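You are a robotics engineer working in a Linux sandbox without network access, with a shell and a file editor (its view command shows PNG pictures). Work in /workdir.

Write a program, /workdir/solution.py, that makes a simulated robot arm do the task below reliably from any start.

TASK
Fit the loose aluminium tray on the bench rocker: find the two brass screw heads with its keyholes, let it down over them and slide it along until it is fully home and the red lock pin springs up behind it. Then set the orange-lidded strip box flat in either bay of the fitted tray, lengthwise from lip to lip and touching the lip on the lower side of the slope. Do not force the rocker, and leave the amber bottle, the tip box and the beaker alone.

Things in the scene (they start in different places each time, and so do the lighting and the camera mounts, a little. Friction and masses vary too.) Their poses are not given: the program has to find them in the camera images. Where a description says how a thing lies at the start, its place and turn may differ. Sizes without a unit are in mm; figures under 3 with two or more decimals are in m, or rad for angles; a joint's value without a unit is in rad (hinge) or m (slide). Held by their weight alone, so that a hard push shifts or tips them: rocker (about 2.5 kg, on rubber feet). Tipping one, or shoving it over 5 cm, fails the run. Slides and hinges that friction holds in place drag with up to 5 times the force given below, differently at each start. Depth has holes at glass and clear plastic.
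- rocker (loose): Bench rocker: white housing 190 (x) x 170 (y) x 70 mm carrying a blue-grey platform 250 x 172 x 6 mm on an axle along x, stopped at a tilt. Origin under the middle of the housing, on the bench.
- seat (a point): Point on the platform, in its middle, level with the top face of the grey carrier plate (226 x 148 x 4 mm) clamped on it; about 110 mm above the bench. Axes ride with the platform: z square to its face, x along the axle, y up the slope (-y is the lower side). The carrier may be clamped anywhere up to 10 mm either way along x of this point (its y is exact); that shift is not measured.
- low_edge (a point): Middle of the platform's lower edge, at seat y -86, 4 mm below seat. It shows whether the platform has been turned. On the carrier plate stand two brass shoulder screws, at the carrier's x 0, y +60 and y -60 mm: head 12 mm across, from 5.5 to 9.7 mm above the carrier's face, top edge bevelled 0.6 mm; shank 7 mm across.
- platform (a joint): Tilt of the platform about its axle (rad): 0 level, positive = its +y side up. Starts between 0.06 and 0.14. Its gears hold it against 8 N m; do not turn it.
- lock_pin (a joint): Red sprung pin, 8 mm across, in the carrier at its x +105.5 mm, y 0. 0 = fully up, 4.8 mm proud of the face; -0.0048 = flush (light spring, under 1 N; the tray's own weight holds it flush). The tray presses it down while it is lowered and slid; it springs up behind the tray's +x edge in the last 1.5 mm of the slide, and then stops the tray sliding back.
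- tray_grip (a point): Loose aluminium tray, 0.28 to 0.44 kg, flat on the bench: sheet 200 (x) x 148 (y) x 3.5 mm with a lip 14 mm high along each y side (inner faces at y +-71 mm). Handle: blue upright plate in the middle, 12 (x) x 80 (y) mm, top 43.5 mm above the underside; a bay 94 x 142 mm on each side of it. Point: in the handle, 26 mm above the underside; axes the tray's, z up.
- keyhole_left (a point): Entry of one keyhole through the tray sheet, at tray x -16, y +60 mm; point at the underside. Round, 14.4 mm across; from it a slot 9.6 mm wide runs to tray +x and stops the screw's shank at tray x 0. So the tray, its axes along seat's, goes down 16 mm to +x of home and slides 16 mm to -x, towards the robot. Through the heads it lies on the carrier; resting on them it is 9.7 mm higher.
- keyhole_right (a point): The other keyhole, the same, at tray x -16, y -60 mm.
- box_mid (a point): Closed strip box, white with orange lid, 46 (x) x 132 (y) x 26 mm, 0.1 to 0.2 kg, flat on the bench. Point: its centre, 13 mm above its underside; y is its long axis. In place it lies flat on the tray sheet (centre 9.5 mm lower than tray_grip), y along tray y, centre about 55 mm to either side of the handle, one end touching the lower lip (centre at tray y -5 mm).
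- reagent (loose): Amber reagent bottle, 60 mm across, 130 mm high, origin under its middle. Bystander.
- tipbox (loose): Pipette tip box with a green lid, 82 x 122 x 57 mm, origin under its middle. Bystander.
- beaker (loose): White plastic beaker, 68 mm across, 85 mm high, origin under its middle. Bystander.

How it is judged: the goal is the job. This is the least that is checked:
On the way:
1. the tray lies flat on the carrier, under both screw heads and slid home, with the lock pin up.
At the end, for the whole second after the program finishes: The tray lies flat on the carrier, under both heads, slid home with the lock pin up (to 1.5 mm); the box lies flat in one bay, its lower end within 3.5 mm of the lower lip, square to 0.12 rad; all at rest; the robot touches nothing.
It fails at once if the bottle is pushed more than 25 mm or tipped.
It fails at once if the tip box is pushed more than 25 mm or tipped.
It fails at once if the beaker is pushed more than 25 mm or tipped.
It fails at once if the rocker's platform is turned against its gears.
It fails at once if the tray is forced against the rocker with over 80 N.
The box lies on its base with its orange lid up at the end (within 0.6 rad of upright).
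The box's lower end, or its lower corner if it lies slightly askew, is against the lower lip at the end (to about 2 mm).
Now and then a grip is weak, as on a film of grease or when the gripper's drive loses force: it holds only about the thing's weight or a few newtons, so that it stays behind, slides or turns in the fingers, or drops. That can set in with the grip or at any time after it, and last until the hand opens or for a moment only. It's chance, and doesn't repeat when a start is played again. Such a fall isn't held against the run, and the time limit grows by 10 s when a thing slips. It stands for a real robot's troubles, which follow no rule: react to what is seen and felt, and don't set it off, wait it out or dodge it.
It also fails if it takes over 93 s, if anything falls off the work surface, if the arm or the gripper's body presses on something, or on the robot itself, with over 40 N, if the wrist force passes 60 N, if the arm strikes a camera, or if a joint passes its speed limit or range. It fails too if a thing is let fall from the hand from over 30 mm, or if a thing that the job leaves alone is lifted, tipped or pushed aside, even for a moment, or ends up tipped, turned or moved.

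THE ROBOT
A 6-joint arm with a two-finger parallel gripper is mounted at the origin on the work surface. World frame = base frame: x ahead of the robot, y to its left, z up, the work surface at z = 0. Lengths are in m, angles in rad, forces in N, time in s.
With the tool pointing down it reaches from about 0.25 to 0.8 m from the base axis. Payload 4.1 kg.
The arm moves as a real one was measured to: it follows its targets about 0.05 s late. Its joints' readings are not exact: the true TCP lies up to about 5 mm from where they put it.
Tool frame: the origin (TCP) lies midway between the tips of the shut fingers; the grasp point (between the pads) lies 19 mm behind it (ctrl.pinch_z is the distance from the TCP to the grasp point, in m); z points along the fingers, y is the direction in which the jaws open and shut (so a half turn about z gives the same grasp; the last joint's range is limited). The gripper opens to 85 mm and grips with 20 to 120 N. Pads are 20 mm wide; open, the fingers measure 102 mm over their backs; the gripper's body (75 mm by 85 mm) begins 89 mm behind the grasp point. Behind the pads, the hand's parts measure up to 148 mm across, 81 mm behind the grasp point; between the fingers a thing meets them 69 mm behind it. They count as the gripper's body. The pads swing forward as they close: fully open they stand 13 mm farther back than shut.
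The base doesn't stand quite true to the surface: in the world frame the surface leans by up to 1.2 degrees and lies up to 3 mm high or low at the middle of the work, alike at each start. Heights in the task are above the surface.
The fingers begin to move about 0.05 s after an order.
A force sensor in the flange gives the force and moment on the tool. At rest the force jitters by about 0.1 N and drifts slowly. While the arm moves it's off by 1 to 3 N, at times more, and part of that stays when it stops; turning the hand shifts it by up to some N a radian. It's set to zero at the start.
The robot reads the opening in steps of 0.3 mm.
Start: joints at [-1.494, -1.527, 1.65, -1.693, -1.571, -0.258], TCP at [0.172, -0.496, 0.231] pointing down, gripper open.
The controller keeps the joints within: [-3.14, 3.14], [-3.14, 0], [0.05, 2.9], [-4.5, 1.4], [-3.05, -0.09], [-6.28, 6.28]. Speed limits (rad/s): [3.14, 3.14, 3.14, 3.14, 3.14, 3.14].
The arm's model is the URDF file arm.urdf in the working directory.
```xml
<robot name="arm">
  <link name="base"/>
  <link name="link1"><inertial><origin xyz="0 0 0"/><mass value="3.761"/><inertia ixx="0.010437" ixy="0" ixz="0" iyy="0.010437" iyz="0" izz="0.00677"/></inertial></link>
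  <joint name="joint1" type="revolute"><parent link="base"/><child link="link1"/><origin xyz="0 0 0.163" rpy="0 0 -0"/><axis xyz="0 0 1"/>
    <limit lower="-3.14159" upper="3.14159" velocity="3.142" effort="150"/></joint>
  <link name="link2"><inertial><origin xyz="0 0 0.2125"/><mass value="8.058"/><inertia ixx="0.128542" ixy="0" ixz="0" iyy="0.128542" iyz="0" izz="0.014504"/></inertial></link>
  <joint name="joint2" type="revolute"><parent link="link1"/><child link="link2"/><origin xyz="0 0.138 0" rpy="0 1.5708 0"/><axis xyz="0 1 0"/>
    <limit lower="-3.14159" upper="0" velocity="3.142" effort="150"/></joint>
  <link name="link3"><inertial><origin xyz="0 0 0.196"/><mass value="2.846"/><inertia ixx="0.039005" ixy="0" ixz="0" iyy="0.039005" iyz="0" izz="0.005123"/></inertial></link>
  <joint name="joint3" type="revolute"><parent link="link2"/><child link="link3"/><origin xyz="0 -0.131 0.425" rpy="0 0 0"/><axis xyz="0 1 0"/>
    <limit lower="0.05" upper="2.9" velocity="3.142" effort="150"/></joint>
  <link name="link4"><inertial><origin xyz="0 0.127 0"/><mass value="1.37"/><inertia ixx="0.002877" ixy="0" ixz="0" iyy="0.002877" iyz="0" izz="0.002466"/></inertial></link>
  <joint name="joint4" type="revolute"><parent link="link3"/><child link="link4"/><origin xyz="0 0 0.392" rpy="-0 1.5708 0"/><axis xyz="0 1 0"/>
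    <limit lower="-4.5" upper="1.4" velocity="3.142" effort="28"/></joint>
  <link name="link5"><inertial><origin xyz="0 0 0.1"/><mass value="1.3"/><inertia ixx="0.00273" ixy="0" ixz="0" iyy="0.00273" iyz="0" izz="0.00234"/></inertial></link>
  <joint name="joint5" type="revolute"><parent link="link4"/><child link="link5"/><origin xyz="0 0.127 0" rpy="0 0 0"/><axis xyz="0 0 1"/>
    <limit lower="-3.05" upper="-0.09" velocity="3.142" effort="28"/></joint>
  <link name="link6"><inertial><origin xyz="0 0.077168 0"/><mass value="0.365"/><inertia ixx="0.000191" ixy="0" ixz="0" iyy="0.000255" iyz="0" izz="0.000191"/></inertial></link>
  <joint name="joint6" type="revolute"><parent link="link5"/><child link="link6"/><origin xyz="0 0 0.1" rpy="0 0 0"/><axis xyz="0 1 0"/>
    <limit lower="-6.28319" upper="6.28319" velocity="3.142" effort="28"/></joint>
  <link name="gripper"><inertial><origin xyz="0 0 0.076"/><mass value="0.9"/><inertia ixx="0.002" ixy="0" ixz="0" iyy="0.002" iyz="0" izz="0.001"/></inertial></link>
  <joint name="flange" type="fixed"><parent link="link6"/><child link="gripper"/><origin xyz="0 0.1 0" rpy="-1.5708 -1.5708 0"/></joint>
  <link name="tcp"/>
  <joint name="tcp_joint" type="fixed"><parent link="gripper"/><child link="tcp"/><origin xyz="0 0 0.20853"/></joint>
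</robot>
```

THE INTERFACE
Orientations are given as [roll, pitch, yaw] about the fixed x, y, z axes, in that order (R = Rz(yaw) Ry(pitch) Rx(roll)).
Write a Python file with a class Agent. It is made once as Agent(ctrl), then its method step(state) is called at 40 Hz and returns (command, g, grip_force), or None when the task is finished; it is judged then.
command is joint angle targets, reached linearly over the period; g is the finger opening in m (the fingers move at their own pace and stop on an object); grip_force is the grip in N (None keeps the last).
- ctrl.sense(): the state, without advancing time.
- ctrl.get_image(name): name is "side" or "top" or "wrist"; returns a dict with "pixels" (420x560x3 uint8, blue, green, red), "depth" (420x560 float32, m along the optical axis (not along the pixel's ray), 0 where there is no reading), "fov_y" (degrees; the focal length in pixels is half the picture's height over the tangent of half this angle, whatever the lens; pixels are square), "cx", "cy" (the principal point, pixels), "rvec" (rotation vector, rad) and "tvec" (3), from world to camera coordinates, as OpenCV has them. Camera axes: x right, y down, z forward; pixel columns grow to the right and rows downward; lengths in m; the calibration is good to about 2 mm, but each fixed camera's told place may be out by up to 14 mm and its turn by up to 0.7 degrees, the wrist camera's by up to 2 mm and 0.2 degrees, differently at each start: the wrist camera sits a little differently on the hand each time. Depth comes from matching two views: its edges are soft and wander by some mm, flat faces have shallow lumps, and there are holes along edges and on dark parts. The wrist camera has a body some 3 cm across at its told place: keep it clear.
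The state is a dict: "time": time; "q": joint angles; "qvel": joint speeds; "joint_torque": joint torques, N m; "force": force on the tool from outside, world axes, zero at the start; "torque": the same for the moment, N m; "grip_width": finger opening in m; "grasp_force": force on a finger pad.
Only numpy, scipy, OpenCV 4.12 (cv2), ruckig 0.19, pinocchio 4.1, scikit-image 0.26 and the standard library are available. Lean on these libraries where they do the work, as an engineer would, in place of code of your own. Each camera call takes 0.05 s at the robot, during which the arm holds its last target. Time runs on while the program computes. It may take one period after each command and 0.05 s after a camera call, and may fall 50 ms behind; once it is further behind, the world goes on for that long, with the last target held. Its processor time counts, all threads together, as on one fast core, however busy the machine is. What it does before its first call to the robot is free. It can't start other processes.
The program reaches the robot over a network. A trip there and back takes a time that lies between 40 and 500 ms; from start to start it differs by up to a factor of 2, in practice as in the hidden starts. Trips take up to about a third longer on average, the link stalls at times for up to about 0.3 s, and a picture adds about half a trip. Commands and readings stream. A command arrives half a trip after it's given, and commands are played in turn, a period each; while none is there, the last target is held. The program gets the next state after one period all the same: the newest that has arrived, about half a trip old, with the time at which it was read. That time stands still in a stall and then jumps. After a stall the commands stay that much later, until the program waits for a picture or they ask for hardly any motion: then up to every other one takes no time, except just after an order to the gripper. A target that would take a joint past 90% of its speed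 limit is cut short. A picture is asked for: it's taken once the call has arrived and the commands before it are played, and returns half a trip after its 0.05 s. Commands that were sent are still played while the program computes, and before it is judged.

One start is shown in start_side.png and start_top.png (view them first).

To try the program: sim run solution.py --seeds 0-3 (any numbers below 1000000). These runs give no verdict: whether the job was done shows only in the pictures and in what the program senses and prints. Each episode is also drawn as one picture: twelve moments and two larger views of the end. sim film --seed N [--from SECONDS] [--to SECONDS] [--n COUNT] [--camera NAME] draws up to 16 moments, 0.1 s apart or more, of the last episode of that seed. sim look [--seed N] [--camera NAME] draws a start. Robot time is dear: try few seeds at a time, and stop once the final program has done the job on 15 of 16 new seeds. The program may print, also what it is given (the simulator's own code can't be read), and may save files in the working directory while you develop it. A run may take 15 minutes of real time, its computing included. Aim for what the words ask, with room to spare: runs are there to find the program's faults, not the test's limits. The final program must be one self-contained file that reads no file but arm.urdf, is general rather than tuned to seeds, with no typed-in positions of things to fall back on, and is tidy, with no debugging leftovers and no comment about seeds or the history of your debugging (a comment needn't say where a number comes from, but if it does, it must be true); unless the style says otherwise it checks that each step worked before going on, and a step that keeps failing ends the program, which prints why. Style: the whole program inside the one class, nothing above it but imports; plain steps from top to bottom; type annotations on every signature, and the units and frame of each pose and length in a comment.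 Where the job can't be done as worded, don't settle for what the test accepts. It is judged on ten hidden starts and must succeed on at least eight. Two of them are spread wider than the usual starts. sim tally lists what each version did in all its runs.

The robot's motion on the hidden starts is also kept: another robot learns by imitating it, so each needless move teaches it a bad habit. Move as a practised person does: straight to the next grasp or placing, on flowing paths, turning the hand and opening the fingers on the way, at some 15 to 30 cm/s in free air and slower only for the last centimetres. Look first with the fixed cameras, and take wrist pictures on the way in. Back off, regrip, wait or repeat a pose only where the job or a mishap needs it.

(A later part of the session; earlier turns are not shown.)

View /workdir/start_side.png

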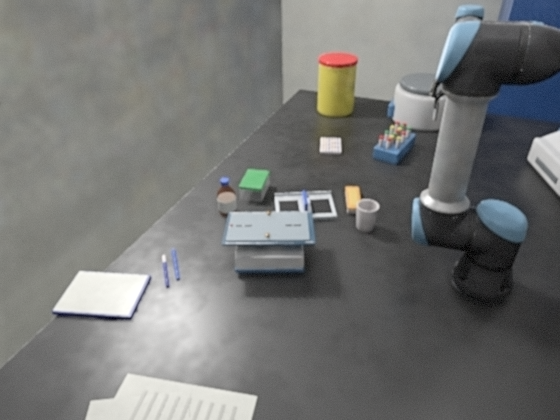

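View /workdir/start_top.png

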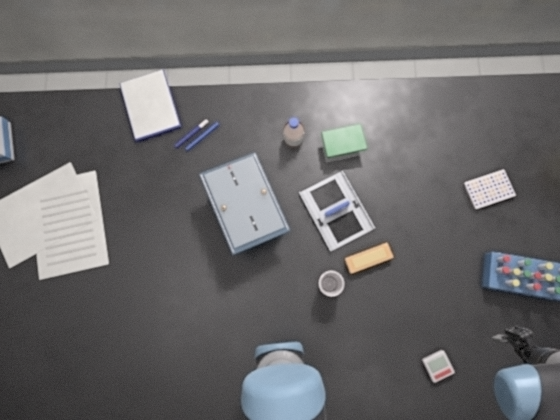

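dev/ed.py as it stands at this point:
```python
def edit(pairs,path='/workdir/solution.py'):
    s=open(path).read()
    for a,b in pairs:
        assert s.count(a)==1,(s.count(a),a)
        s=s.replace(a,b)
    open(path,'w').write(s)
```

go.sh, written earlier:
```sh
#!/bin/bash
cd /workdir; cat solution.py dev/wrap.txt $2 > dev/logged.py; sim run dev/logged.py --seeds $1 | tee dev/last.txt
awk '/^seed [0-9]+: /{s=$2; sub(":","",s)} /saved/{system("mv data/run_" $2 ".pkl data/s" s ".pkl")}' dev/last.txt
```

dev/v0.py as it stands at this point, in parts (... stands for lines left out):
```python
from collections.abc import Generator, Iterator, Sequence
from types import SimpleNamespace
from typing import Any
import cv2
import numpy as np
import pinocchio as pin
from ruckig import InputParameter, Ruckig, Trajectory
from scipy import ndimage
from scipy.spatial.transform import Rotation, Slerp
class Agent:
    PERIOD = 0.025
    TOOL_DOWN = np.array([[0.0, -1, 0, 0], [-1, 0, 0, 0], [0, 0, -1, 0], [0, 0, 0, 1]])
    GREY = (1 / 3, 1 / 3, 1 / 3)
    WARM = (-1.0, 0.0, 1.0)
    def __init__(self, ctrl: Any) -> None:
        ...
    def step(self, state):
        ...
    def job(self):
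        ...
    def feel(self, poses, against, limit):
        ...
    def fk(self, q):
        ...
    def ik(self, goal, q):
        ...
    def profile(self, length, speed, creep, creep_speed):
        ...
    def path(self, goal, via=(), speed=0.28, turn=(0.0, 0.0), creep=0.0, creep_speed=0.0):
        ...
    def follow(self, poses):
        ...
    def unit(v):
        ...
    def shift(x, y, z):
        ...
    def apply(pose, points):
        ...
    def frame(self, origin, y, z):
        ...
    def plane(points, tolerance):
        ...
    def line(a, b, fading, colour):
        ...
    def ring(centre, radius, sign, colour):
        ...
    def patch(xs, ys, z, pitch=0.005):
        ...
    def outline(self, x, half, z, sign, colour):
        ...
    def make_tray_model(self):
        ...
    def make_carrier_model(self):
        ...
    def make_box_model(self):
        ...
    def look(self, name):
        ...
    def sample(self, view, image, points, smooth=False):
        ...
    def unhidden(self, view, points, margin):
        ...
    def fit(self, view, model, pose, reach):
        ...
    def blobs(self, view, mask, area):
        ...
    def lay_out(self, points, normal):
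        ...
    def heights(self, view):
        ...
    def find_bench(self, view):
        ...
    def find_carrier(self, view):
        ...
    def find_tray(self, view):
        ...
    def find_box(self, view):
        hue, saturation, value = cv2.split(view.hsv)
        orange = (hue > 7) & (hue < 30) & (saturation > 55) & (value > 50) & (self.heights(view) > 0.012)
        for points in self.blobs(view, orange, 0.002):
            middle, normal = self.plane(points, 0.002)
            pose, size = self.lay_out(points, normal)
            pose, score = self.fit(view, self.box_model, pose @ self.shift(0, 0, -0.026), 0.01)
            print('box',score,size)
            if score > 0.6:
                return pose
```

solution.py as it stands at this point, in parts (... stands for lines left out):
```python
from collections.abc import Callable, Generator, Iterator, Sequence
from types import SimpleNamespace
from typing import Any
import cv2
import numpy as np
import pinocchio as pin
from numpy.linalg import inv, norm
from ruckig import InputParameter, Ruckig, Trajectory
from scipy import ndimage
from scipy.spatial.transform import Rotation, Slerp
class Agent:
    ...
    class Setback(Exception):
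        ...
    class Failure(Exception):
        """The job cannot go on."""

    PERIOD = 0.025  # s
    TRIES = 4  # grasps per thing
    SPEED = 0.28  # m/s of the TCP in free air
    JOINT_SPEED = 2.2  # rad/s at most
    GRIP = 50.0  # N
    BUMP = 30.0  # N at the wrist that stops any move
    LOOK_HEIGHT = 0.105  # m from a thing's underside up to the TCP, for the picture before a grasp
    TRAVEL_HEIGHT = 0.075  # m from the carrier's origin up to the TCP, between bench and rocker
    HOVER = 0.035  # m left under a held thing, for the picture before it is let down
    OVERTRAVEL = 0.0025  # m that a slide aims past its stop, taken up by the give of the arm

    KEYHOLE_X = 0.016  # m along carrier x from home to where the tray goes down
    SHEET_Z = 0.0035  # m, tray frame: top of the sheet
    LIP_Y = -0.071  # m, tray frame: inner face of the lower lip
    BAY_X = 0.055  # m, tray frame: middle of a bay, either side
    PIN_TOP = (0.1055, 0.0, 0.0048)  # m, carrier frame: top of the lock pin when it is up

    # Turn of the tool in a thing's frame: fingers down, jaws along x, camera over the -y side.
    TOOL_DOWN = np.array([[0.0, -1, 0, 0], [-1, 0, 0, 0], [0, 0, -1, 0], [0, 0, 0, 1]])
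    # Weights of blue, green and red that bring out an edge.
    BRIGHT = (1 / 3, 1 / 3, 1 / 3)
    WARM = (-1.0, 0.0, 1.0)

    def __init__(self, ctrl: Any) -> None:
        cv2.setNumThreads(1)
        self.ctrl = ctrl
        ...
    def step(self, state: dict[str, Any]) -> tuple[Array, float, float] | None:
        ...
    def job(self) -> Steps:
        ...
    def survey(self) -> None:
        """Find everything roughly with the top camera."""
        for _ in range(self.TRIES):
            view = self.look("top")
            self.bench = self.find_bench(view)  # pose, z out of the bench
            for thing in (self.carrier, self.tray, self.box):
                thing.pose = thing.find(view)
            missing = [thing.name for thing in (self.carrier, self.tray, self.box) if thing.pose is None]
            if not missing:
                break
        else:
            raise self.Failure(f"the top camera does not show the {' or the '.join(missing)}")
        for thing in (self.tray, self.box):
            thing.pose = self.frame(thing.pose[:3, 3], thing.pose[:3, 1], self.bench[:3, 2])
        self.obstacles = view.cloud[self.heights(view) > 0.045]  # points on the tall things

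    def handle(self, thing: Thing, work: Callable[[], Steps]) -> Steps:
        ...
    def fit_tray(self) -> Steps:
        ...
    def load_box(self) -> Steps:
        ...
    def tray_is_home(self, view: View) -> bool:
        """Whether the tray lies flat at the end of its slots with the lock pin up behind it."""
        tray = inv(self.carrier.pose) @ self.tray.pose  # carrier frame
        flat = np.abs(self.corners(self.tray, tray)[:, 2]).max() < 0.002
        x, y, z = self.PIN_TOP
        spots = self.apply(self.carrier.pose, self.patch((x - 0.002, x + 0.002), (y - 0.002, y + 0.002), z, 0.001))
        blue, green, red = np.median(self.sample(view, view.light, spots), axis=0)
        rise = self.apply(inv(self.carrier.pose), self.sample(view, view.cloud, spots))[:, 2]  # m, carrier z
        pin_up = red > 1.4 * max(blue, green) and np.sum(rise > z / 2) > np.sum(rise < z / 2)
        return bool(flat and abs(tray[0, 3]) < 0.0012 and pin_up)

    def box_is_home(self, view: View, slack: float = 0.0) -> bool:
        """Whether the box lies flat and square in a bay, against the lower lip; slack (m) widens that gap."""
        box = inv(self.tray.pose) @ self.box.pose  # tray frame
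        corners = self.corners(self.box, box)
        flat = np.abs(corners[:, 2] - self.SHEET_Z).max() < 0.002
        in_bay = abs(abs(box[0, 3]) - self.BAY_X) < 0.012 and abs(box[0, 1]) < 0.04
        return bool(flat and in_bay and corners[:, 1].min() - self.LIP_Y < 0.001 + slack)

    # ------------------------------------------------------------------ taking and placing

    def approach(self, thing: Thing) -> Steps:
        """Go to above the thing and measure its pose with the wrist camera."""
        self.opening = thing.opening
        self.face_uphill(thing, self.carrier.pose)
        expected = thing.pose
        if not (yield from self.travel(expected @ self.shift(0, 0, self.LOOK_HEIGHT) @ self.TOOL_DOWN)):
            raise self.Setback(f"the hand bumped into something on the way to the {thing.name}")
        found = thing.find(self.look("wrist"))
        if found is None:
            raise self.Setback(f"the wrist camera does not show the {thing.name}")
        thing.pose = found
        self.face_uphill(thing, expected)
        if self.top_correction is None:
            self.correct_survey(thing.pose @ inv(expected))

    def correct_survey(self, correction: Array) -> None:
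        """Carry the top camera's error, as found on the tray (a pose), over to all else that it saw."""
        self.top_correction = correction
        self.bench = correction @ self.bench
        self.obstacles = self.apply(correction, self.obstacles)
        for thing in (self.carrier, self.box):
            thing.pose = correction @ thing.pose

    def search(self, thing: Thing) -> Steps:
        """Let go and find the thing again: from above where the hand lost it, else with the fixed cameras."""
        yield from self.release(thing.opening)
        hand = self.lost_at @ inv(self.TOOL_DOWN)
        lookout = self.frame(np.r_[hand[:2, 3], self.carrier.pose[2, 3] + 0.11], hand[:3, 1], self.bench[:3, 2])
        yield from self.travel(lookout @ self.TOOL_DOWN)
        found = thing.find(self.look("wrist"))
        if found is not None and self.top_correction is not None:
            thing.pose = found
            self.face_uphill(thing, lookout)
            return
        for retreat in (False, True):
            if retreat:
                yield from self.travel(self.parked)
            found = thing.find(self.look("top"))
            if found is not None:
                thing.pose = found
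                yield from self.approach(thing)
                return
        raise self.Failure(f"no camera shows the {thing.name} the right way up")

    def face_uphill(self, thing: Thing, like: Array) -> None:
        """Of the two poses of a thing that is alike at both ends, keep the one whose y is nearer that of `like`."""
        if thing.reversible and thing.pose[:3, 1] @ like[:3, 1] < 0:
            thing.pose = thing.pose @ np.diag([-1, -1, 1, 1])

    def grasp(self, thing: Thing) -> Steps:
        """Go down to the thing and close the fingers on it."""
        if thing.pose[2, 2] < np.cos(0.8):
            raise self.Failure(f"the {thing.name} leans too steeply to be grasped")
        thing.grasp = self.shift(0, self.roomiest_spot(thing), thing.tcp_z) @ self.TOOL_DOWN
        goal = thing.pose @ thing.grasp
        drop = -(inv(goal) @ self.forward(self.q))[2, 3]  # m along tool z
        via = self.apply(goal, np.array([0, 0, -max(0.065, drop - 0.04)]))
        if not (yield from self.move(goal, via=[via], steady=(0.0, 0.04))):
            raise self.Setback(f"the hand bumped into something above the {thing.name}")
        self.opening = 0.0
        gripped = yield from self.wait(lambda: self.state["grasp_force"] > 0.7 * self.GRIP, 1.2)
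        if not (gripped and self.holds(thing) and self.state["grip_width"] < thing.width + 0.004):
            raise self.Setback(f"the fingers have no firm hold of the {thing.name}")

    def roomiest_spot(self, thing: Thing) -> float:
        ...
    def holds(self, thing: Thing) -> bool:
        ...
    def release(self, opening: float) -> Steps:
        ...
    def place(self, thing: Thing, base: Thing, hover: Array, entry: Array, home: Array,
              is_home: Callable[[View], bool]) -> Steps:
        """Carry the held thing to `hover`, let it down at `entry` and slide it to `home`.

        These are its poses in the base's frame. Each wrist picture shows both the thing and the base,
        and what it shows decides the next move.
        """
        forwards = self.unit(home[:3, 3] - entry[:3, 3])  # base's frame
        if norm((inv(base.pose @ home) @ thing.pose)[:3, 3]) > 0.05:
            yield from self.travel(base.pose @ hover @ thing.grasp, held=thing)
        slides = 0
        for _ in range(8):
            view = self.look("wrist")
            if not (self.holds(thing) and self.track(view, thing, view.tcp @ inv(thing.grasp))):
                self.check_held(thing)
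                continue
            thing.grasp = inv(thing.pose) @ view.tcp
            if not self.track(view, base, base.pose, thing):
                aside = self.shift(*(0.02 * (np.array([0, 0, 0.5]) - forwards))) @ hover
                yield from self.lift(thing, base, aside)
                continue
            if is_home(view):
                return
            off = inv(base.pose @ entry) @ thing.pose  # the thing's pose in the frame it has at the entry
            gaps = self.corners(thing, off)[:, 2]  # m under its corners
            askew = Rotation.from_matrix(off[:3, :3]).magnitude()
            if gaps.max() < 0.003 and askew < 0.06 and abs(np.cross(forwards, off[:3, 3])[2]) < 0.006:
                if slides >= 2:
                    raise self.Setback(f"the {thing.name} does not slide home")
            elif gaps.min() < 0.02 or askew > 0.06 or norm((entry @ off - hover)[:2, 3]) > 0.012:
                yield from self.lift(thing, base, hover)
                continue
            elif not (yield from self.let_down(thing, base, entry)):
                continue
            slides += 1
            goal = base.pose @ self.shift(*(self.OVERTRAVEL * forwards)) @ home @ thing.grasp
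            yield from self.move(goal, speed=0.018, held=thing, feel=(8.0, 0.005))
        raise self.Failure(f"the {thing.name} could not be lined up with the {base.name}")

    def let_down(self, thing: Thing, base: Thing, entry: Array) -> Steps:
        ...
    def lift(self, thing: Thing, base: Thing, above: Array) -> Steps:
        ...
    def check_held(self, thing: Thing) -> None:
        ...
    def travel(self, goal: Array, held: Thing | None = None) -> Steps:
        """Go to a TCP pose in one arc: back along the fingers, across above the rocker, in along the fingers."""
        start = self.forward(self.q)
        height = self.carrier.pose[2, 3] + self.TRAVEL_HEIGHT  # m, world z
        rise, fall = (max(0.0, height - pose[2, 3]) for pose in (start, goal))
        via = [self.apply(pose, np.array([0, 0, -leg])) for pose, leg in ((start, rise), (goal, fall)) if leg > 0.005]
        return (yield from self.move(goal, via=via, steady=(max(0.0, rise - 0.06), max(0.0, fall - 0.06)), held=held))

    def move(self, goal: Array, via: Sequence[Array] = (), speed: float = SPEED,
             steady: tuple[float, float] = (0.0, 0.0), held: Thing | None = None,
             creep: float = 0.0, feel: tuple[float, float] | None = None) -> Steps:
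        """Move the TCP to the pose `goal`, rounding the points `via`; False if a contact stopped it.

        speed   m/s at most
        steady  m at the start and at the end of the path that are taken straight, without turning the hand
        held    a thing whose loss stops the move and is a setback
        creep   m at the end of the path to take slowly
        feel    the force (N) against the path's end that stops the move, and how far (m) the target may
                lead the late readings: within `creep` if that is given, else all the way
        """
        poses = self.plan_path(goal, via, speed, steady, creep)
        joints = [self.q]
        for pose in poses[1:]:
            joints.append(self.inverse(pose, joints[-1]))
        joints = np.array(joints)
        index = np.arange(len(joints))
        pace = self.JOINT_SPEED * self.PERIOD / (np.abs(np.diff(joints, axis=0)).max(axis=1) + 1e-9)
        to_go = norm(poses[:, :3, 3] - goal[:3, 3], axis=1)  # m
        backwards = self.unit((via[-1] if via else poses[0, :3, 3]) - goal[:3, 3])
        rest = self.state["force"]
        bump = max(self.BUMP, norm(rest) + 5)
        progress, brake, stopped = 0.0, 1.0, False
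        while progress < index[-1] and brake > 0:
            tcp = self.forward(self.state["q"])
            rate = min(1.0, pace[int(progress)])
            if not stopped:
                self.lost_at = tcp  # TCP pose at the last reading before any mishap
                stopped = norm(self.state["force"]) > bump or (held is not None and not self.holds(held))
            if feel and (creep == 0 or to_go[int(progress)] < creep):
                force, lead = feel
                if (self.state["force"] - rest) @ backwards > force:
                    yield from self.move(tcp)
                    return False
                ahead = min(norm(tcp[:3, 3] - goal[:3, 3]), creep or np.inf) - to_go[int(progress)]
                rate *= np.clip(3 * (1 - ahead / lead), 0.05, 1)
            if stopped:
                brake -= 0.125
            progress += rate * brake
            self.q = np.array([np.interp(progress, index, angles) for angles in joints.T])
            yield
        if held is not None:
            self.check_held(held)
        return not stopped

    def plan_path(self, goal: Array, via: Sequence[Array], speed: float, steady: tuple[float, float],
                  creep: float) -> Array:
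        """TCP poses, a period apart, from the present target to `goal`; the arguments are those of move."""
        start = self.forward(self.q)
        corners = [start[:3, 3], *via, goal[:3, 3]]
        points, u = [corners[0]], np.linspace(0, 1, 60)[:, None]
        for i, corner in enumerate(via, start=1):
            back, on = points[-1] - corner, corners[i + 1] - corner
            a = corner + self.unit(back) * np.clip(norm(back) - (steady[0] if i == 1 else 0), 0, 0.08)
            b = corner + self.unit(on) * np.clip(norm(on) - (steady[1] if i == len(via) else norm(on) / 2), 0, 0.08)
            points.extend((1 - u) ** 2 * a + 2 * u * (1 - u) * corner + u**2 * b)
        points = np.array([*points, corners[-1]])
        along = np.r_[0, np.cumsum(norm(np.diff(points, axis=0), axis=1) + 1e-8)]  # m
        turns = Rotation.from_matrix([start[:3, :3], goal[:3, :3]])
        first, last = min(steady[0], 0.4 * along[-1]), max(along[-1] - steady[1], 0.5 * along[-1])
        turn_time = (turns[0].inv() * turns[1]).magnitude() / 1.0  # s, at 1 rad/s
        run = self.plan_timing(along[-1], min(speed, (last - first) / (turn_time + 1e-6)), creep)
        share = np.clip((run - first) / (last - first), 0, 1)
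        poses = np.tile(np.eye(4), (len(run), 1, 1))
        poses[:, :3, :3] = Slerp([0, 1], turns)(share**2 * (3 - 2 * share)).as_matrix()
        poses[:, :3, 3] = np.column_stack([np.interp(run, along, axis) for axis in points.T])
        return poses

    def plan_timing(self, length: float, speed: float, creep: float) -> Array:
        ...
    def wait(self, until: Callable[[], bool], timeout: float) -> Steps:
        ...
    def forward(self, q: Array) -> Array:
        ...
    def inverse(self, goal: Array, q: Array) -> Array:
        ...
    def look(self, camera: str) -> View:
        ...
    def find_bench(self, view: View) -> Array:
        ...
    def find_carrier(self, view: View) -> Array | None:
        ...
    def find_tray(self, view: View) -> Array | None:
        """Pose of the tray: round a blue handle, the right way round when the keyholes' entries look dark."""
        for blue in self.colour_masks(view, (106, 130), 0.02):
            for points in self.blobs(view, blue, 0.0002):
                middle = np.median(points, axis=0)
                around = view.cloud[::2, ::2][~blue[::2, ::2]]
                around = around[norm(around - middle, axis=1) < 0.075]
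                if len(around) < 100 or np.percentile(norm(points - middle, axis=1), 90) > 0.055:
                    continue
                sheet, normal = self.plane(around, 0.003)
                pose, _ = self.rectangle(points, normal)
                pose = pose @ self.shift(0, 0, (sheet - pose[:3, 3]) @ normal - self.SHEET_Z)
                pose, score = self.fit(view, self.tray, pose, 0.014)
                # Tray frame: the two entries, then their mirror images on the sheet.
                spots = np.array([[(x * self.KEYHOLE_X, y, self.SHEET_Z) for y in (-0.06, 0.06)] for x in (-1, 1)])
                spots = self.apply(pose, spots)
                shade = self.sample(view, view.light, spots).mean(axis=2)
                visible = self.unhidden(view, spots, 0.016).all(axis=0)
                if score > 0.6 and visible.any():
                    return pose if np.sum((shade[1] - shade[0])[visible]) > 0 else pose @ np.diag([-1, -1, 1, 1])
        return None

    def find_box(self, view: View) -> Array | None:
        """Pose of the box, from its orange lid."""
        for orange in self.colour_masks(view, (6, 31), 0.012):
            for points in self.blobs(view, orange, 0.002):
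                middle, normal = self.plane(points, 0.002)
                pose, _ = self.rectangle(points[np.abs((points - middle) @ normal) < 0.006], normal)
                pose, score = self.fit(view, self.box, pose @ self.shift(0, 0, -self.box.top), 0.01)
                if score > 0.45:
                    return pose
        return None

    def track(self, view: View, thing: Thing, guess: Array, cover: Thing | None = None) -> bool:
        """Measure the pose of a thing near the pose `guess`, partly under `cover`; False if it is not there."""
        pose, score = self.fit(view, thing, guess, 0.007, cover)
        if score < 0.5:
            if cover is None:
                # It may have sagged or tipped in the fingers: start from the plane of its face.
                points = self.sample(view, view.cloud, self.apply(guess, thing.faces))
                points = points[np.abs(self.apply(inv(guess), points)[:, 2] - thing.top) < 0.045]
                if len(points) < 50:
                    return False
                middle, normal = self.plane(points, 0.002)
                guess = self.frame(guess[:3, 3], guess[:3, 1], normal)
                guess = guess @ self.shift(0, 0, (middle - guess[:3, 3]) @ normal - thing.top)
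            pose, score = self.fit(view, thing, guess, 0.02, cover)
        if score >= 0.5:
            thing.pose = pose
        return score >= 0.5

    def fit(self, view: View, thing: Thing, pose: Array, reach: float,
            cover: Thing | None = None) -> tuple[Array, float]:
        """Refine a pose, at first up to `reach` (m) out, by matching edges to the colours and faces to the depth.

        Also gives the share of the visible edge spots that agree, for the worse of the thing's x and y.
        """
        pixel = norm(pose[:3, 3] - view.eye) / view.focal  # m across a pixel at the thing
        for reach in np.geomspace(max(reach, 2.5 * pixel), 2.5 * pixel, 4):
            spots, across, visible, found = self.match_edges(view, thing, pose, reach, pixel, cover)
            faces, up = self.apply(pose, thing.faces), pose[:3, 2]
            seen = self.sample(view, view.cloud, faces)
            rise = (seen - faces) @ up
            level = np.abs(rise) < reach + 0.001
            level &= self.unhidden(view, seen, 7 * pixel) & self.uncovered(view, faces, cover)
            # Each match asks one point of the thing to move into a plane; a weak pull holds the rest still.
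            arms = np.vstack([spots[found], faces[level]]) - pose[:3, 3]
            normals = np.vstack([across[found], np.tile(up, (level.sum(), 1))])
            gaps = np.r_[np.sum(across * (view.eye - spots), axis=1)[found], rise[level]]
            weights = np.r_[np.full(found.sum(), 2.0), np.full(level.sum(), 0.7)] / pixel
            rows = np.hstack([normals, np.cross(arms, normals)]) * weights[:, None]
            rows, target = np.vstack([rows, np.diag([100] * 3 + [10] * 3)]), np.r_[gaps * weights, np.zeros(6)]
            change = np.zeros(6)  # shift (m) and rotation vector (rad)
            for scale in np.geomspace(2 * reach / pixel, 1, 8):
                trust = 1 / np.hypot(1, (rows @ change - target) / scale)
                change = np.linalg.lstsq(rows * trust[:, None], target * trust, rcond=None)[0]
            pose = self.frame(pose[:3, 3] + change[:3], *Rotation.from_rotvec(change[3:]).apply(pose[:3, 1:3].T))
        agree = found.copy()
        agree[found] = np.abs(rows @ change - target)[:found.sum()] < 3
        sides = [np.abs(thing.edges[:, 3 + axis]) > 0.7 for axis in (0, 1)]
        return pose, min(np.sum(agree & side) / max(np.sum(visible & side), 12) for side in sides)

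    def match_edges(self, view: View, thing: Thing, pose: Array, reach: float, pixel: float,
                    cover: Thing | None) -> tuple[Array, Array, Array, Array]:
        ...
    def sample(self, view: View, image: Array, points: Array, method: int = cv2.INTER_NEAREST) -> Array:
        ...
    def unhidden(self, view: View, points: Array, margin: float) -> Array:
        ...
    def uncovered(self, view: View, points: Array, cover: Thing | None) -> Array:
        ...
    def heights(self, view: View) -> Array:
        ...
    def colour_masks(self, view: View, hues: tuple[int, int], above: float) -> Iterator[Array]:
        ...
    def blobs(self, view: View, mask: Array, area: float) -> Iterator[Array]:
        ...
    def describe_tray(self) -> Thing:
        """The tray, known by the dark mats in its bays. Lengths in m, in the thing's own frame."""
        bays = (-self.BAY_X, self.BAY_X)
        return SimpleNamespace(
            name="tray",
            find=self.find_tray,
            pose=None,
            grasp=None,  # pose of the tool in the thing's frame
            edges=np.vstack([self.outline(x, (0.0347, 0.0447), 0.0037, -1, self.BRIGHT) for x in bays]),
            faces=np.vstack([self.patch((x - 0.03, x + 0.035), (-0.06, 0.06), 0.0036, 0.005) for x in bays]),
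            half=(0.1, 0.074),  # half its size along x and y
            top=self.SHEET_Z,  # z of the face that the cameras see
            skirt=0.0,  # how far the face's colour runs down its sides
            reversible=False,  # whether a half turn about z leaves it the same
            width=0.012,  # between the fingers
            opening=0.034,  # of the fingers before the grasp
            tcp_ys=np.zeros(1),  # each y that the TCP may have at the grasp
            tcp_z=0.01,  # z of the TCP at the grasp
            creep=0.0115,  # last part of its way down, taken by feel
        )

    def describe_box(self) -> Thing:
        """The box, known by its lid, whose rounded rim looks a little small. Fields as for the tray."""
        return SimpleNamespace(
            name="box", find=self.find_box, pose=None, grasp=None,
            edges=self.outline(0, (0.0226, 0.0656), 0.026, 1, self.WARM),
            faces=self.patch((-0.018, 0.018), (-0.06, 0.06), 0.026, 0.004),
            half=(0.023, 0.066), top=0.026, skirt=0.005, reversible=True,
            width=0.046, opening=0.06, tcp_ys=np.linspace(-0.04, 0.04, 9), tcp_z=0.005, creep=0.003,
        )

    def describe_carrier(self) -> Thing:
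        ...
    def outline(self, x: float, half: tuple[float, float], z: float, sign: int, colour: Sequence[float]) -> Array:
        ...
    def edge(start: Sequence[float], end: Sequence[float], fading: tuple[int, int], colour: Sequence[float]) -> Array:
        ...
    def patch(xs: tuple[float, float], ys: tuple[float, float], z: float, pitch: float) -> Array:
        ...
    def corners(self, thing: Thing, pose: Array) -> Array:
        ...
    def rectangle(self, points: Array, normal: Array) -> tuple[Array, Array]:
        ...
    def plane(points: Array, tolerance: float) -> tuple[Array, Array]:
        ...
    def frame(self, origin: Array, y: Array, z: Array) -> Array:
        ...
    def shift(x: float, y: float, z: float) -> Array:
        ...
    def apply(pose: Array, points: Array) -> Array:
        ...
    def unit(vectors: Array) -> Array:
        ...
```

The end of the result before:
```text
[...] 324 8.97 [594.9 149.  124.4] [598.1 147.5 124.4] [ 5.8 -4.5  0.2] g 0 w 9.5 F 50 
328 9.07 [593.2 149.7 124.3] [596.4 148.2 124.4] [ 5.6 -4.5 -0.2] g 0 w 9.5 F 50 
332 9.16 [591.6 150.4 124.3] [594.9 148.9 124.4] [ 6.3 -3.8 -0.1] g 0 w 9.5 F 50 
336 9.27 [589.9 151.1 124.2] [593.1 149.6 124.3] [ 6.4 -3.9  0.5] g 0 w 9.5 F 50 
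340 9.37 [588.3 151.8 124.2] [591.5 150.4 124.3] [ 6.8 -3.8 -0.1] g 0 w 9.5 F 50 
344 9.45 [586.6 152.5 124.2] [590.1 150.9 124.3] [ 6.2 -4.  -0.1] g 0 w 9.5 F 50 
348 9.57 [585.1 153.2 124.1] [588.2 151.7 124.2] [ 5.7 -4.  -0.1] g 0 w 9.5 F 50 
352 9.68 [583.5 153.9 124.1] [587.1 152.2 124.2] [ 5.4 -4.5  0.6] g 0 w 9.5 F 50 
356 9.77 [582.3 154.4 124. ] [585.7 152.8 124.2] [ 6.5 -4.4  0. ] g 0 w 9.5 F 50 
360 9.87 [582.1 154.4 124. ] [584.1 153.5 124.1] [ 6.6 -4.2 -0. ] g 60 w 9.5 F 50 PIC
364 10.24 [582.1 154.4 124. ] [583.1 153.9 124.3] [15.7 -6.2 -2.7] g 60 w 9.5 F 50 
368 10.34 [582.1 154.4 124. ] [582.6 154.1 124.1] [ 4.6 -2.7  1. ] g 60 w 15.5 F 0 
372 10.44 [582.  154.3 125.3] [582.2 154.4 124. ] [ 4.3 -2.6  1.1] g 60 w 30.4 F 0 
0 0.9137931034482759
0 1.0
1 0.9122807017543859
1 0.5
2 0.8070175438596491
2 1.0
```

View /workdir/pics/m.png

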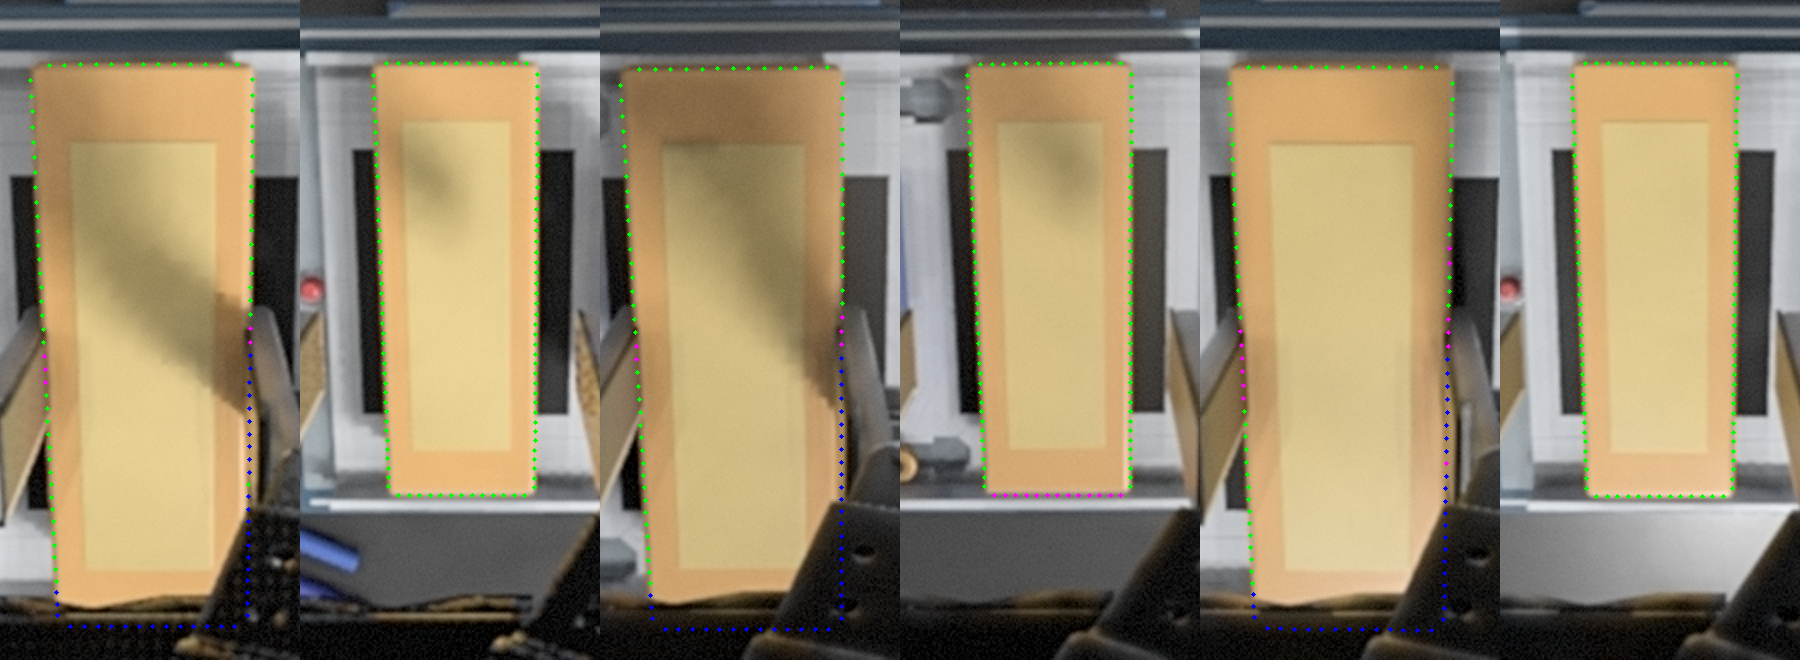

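```bash
cd /workdir/dev; python - <<'E'
from ed import edit
s=open('/workdir/solution.py').read()
def between(a,b): i=s.index(a); return s[i:s.index(b,i)]
edit([
("    GRIP = 50.0  # N","    GRIP = 35.0  # N"),
("    OVERTRAVEL = 0.0025  # m that a slide aims past its stop, taken up by the give of the arm\n",""),
("    # Weights of blue,","    HALF_TURN = np.diag([-1.0, -1, 1, 1])  # about z\n    # Weights of blue,"),
('''            thing.pose = self.frame(thing.pose[:3, 3], thing.pose[:3, 1], self.bench[:3, 2])
''','''            thing.pose = self.frame(thing.pose[:3, 3], thing.pose[:3, 1], self.bench[:3, 2])
        self.tray.pose = self.orient_by_keyholes(view, self.tray.pose)
        self.box.pose = self.orient_like(self.box.pose, self.carrier.pose)
'''),
(between("    def approach(","    def correct_survey("),'''    def approach(self, thing: Thing) -> Steps:
        """Go to above the thing and measure its pose with the wrist camera."""
        self.opening = thing.opening
        if not (yield from self.travel(thing.pose @ self.shift(0, 0, self.LOOK_HEIGHT) @ self.TOOL_DOWN)):
            raise self.Setback(f"the hand bumped into something on the way to the {thing.name}")
        found = thing.find(self.look("wrist"))
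        if found is None:
            raise self.Setback(f"the wrist camera does not show the {thing.name}")
        found = self.orient_like(found, thing.pose)
        if self.top_correction is None:
            self.correct_survey(found @ inv(thing.pose))
        thing.pose = found

'''),
(between("    def search(","    def grasp("),'''    def search(self, thing: Thing) -> Steps:
        """Let go and find the thing again: from above where the hand lost it, else with the top camera."""
        yield from self.release(thing.opening)
        hand, target = self.lost_at @ inv(self.TOOL_DOWN), self.forward(self.q)
        by_rocker = norm((hand - self.carrier.pose)[:2, 3]) < 0.22
        height = max(target[2, 3], (self.carrier.pose if by_rocker else self.bench)[2, 3] + self.LOOK_HEIGHT)  # m
        lookout = self.frame(np.r_[hand[:2, 3], height], hand[:3, 1], self.bench[:3, 2])
        via = target[:3, 3] - (height - target[2, 3]) * target[:3, 2]
        yield from self.move(lookout @ self.TOOL_DOWN, via=[via], steady=(0.04, 0.0))
        for camera, retreat in (("wrist", False), ("top", False), ("top", True)):
            if retreat:
                yield from self.travel(self.parked)
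            found = thing.find(self.look(camera))
            if found is not None:
                thing.pose = self.orient_like(found, lookout)
                if camera == "top" or self.top_correction is None:
                    yield from self.approach(thing)
                return
        raise self.Failure(f"no camera shows the {thing.name} the right way up")

'''),
(between("        if norm((inv(base.pose @ home)","            if is_home(view):"),'''        slides = 0
        for _ in range(8):
            if norm((inv(base.pose @ hover) @ self.forward(self.q) @ inv(thing.grasp))[:3, 3]) > 0.07:
                yield from self.travel(base.pose @ hover @ thing.grasp, held=thing)
            view = self.look("wrist")
            self.check_held(thing)
            if not self.track(view, thing, view.tcp @ inv(thing.grasp)):
                continue
            thing.grasp = inv(thing.pose) @ view.tcp
            if not self.track(view, base, base.pose, thing):
                aside = self.shift(*(0.02 * (np.array([0, 0, 0.5]) - forwards))) @ hover
                yield from self.lift(thing, base, aside)
                continue
'''),
("self.OVERTRAVEL * forwards","thing.overtravel * forwards"),
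("            creep=0.0115,  # last part of its way down, taken by feel\n","            creep=0.0115,  # last part of its way down, taken by feel\n            overtravel=0.002,  # how far its slide aims past the stop, taken up by the give of the arm\n"),
("tcp_z=0.005, creep=0.003,","tcp_z=0.005, creep=0.003, overtravel=0.003,"),
("[:, 2]).max() < 0.002\n        x, y, z","[:, 2]).max() < 0.003\n        x, y, z"),
("self.LIP_Y < 0.001 + slack","self.LIP_Y < 0.0006 + slack"),
("        rise, fall = (max(0.0, height - pose[2, 3]) for pose in (start, goal))\n","        rise, fall = (max(0.0, height - pose[2, 3]) / -pose[2, 2] for pose in (start, goal))  # m along tool z\n"),
("                brake -= 0.125\n","                stride = norm(poses[int(progress) + 1, :3, 3] - poses[int(progress), :3, 3])  # m per period\n                brake = max(0.0, brake - 2.0 * self.PERIOD**2 / (stride + 1e-9))  # at 2 m/s^2\n"),
(between("        turn_time = ","        share = "),'''        # A move that is mostly a turn is timed as if it were longer: 0.25 m for each radian.
        stretch = max(1.0, 0.25 * (turns[0].inv() * turns[1]).magnitude() / (last - first))
        run = self.plan_timing(stretch * along[-1], speed, stretch * creep) / stretch
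'''),
("axis=1) + 1e-8)]","axis=1) + 1e-7)]"),
('''"""Pose of the tray: round a blue handle, the right way round when the keyholes' entries look dark."""''','''"""Pose of the tray, but for a half turn: on the flat face round a blue handle."""'''),
(between("                # Tray frame: the two entries","    def find_box("),'''                if score > 0.6:
                    return pose
        return None

'''),
('"""Pose of the box, from its orange lid."""','"""Pose of the box, but for a half turn: from its orange lid."""'),
("    def track(",'''    def orient_by_keyholes(self, view: View, pose: Array) -> Array:
        """The tray's pose or that pose half turned, whichever puts the keyholes' entries where the bench shows."""
        # Tray frame: the two entries, then their mirror images on the sheet.
        spots = np.array([[(side * self.KEYHOLE_X, y, self.SHEET_Z) for y in (-0.06, 0.06)] for side in (-1, 1)])
        entries, mirrored = self.sample(view, view.light, self.apply(pose, spots)).sum(axis=(1, 2))
        return pose if entries < mirrored else pose @ self.HALF_TURN

    def orient_like(self, pose: Array, other: Array) -> Array:
        """The pose or that pose half turned, whichever has its y nearer to the other's."""
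        return pose if pose[:3, 1] @ other[:3, 1] > 0 else pose @ self.HALF_TURN

    def track('''),
("            reversible=False,  # whether a half turn about z leaves it the same\n",""),
(" reversible=True,",""),
('''        for reach in np.geomspace(''','''        # The narrow rim that shows round a cover lying on it tells the thing's place, but not its turn.
        rim_only = cover is not None and (inv(pose) @ cover.pose)[2, 3] < 0.015 and cover.half[0] > 0.05
        damping = np.diag([100] * 3 + [5000 if rim_only else 10] * 3)
        for reach in np.geomspace('''),
("np.vstack([rows, np.diag([100] * 3 + [10] * 3)])","np.vstack([rows, damping])"),
("a weak pull holds the rest still","damping holds the rest still"),
("        agree[found] = np.abs(rows @ change - target)[:found.sum()] < 3\n","        agree[found] = (np.abs(rows @ change - target)[:-6] / weights)[:found.sum()] < max(1.5 * pixel, 0.0014)\n"),
])
E
cd ..; dev/go.sh 3-6 dev/wrap2.txt
```

```text
seed 3: ran (23.54 s, 0.13 s of it while the program computed)
  peaks (forces smoothed over 0.04 s; joint_speed as a share of its limit): {'wrist_N': 10.38, 'joint_speed': 0.37}
  printed:
      7.2 tray   22.54   20.76   31.78 |  -9.4    5.3   -1.9 hand   -1.05    0.16   10.35 |  -1.8  False c0.76 t0.36 t0.98 b1.00 t0.99 t0.98 c1.00
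     10.3 tray   -0.65    0.31    0.66 |   2.9   -1.5    0.6 hand   -1.18    0.13   10.17 |  -3.6  True t1.00 c1.00
     19.3 box   -55.17    0.92   37.38 |   3.9    9.3    3.3 hand   -0.70   -1.30    5.64 |  -4.4  False b1.00 b0.94 t0.87
     21.0 box   -54.63   -5.32    3.65 |   2.6  -10.3   -1.3 hand   -1.00   -1.00    5.46 |  -5.4  True b0.95 t0.95
     22.2 box   -54.98   -5.68    3.45 |  -2.1   11.5    2.5 hand   -1.00   -1.00    5.46 |  -5.4  True b1.00 t0.99
    Done: the tray is home and the box lies against its lower lip.
    saved 88588
seed 4: ran (23.87 s, 0.3 s of it while the program computed)
  peaks (forces smoothed over 0.04 s; joint_speed as a share of its limit): {'wrist_N': 13.12, 'joint_speed': 0.27}
  printed:
      7.8 tray   21.18   23.17   34.69 |   1.4   -0.7    1.7 hand   -1.01    0.11    9.98 |  -0.5  False c0.71 t0.34 t0.99 b1.00 t1.00 t0.99 c1.00
     10.9 tray   -0.53    0.52    0.24 |   5.0   -1.5   -1.0 hand   -1.28   -0.02    9.86 |  -5.4  True t1.00 c1.00
     19.5 box    54.34   -1.90   39.18 |   3.9    6.8    2.7 hand   -0.32    0.17    5.27 |  -2.7  False b1.00 b1.00 t1.00
     21.2 box    55.33   -6.31    3.80 |   0.3    9.6    0.5 hand   -0.60    0.16    5.05 |  -0.9  True b1.00 t0.95
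     22.4 box    55.36   -6.54    3.61 |  -1.9    1.2    2.8 hand   -0.60    0.16    5.05 |  -0.9  True b1.00 t0.98
    Done: the tray is home and the box lies against its lower lip.
    saved 35615
seed 5: ran (25.97 s, 0.21 s of it while the program computed)
  peaks (forces smoothed over 0.04 s; joint_speed as a share of its limit): {'wrist_N': 9.45, 'joint_speed': 0.34}
  printed:
    Setback at 5.4 s: the tray slipped out of the fingers.
     10.2 tray   22.48   24.25   32.96 |  -5.7    8.6   -0.6 hand   -0.46   -0.00    9.95 |  -1.8  False c0.86 t0.19 t0.91 b1.00 t0.99 t1.00 t1.00 c1.00
     13.2 tray   -0.57    0.28    0.47 |   4.1   -1.6    0.1 hand   -0.66    0.02    9.73 |  -5.5  True t0.99 c0.99
     21.6 box    53.89   -1.36   38.73 |   7.6   -0.0    2.5 hand    0.23   -0.67    5.52 |  -4.0  False b1.00 b0.98 t0.95
     23.3 box    55.37   -5.25    3.92 |  -1.7   -1.8    0.7 hand   -0.20   -1.10    5.19 |  -3.9  True b0.98 t0.95
     24.6 box    55.29   -5.75    3.57 |  -4.8    1.4    3.3 hand   -0.20   -1.10    5.19 |  -3.9  True b1.00 t0.98
    Done: the tray is home and the box lies against its lower lip.
    saved 48455
seed 6: ran (23.21 s, 0.25 s of it while the program computed)
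  peaks (forces smoothed over 0.04 s; joint_speed as a share of its limit): {'wrist_N': 9.73, 'joint_speed': 0.48}
  printed:
      7.5 tray   20.62   20.48   33.85 |  -7.8    2.2    0.9 hand   -0.45    0.28   10.05 |  -1.4  False c0.74 t0.31 t0.17 t0.90 b1.00 t1.00 t0.99 c1.00
     10.8 tray   -0.41    0.08    0.17 |   1.0   -0.4    0.4 hand   -0.72    0.25    9.81 |  -2.3  True t0.99 c1.00
     18.5 box   -55.97   -1.02   30.24 |   2.1   -1.6   10.4 hand    0.01    0.05   13.03 |  -1.5  False b1.00 b1.00 t0.86
     20.4 box   -54.53   -5.93    3.45 |  -1.3   -8.7   -4.7 hand   -0.19    0.22   12.90 |  -1.4  True b1.00 t0.97
     21.8 box   -55.16   -6.06    3.76 |  -4.7    1.0   -4.9 hand   -0.19    0.22   12.90 |  -1.4  True b1.00 t0.88
    Done: the tray is home and the box lies against its lower lip.
    saved 81702
seed 3 drawn, picture: /workdir/pics/film_25_3.png
seed 4 drawn, picture: /workdir/pics/film_25_4.png
seed 5 drawn, picture: /workdir/pics/film_25_5.png
seed 6 drawn, picture: /workdir/pics/film_25_6.png
4 run
```

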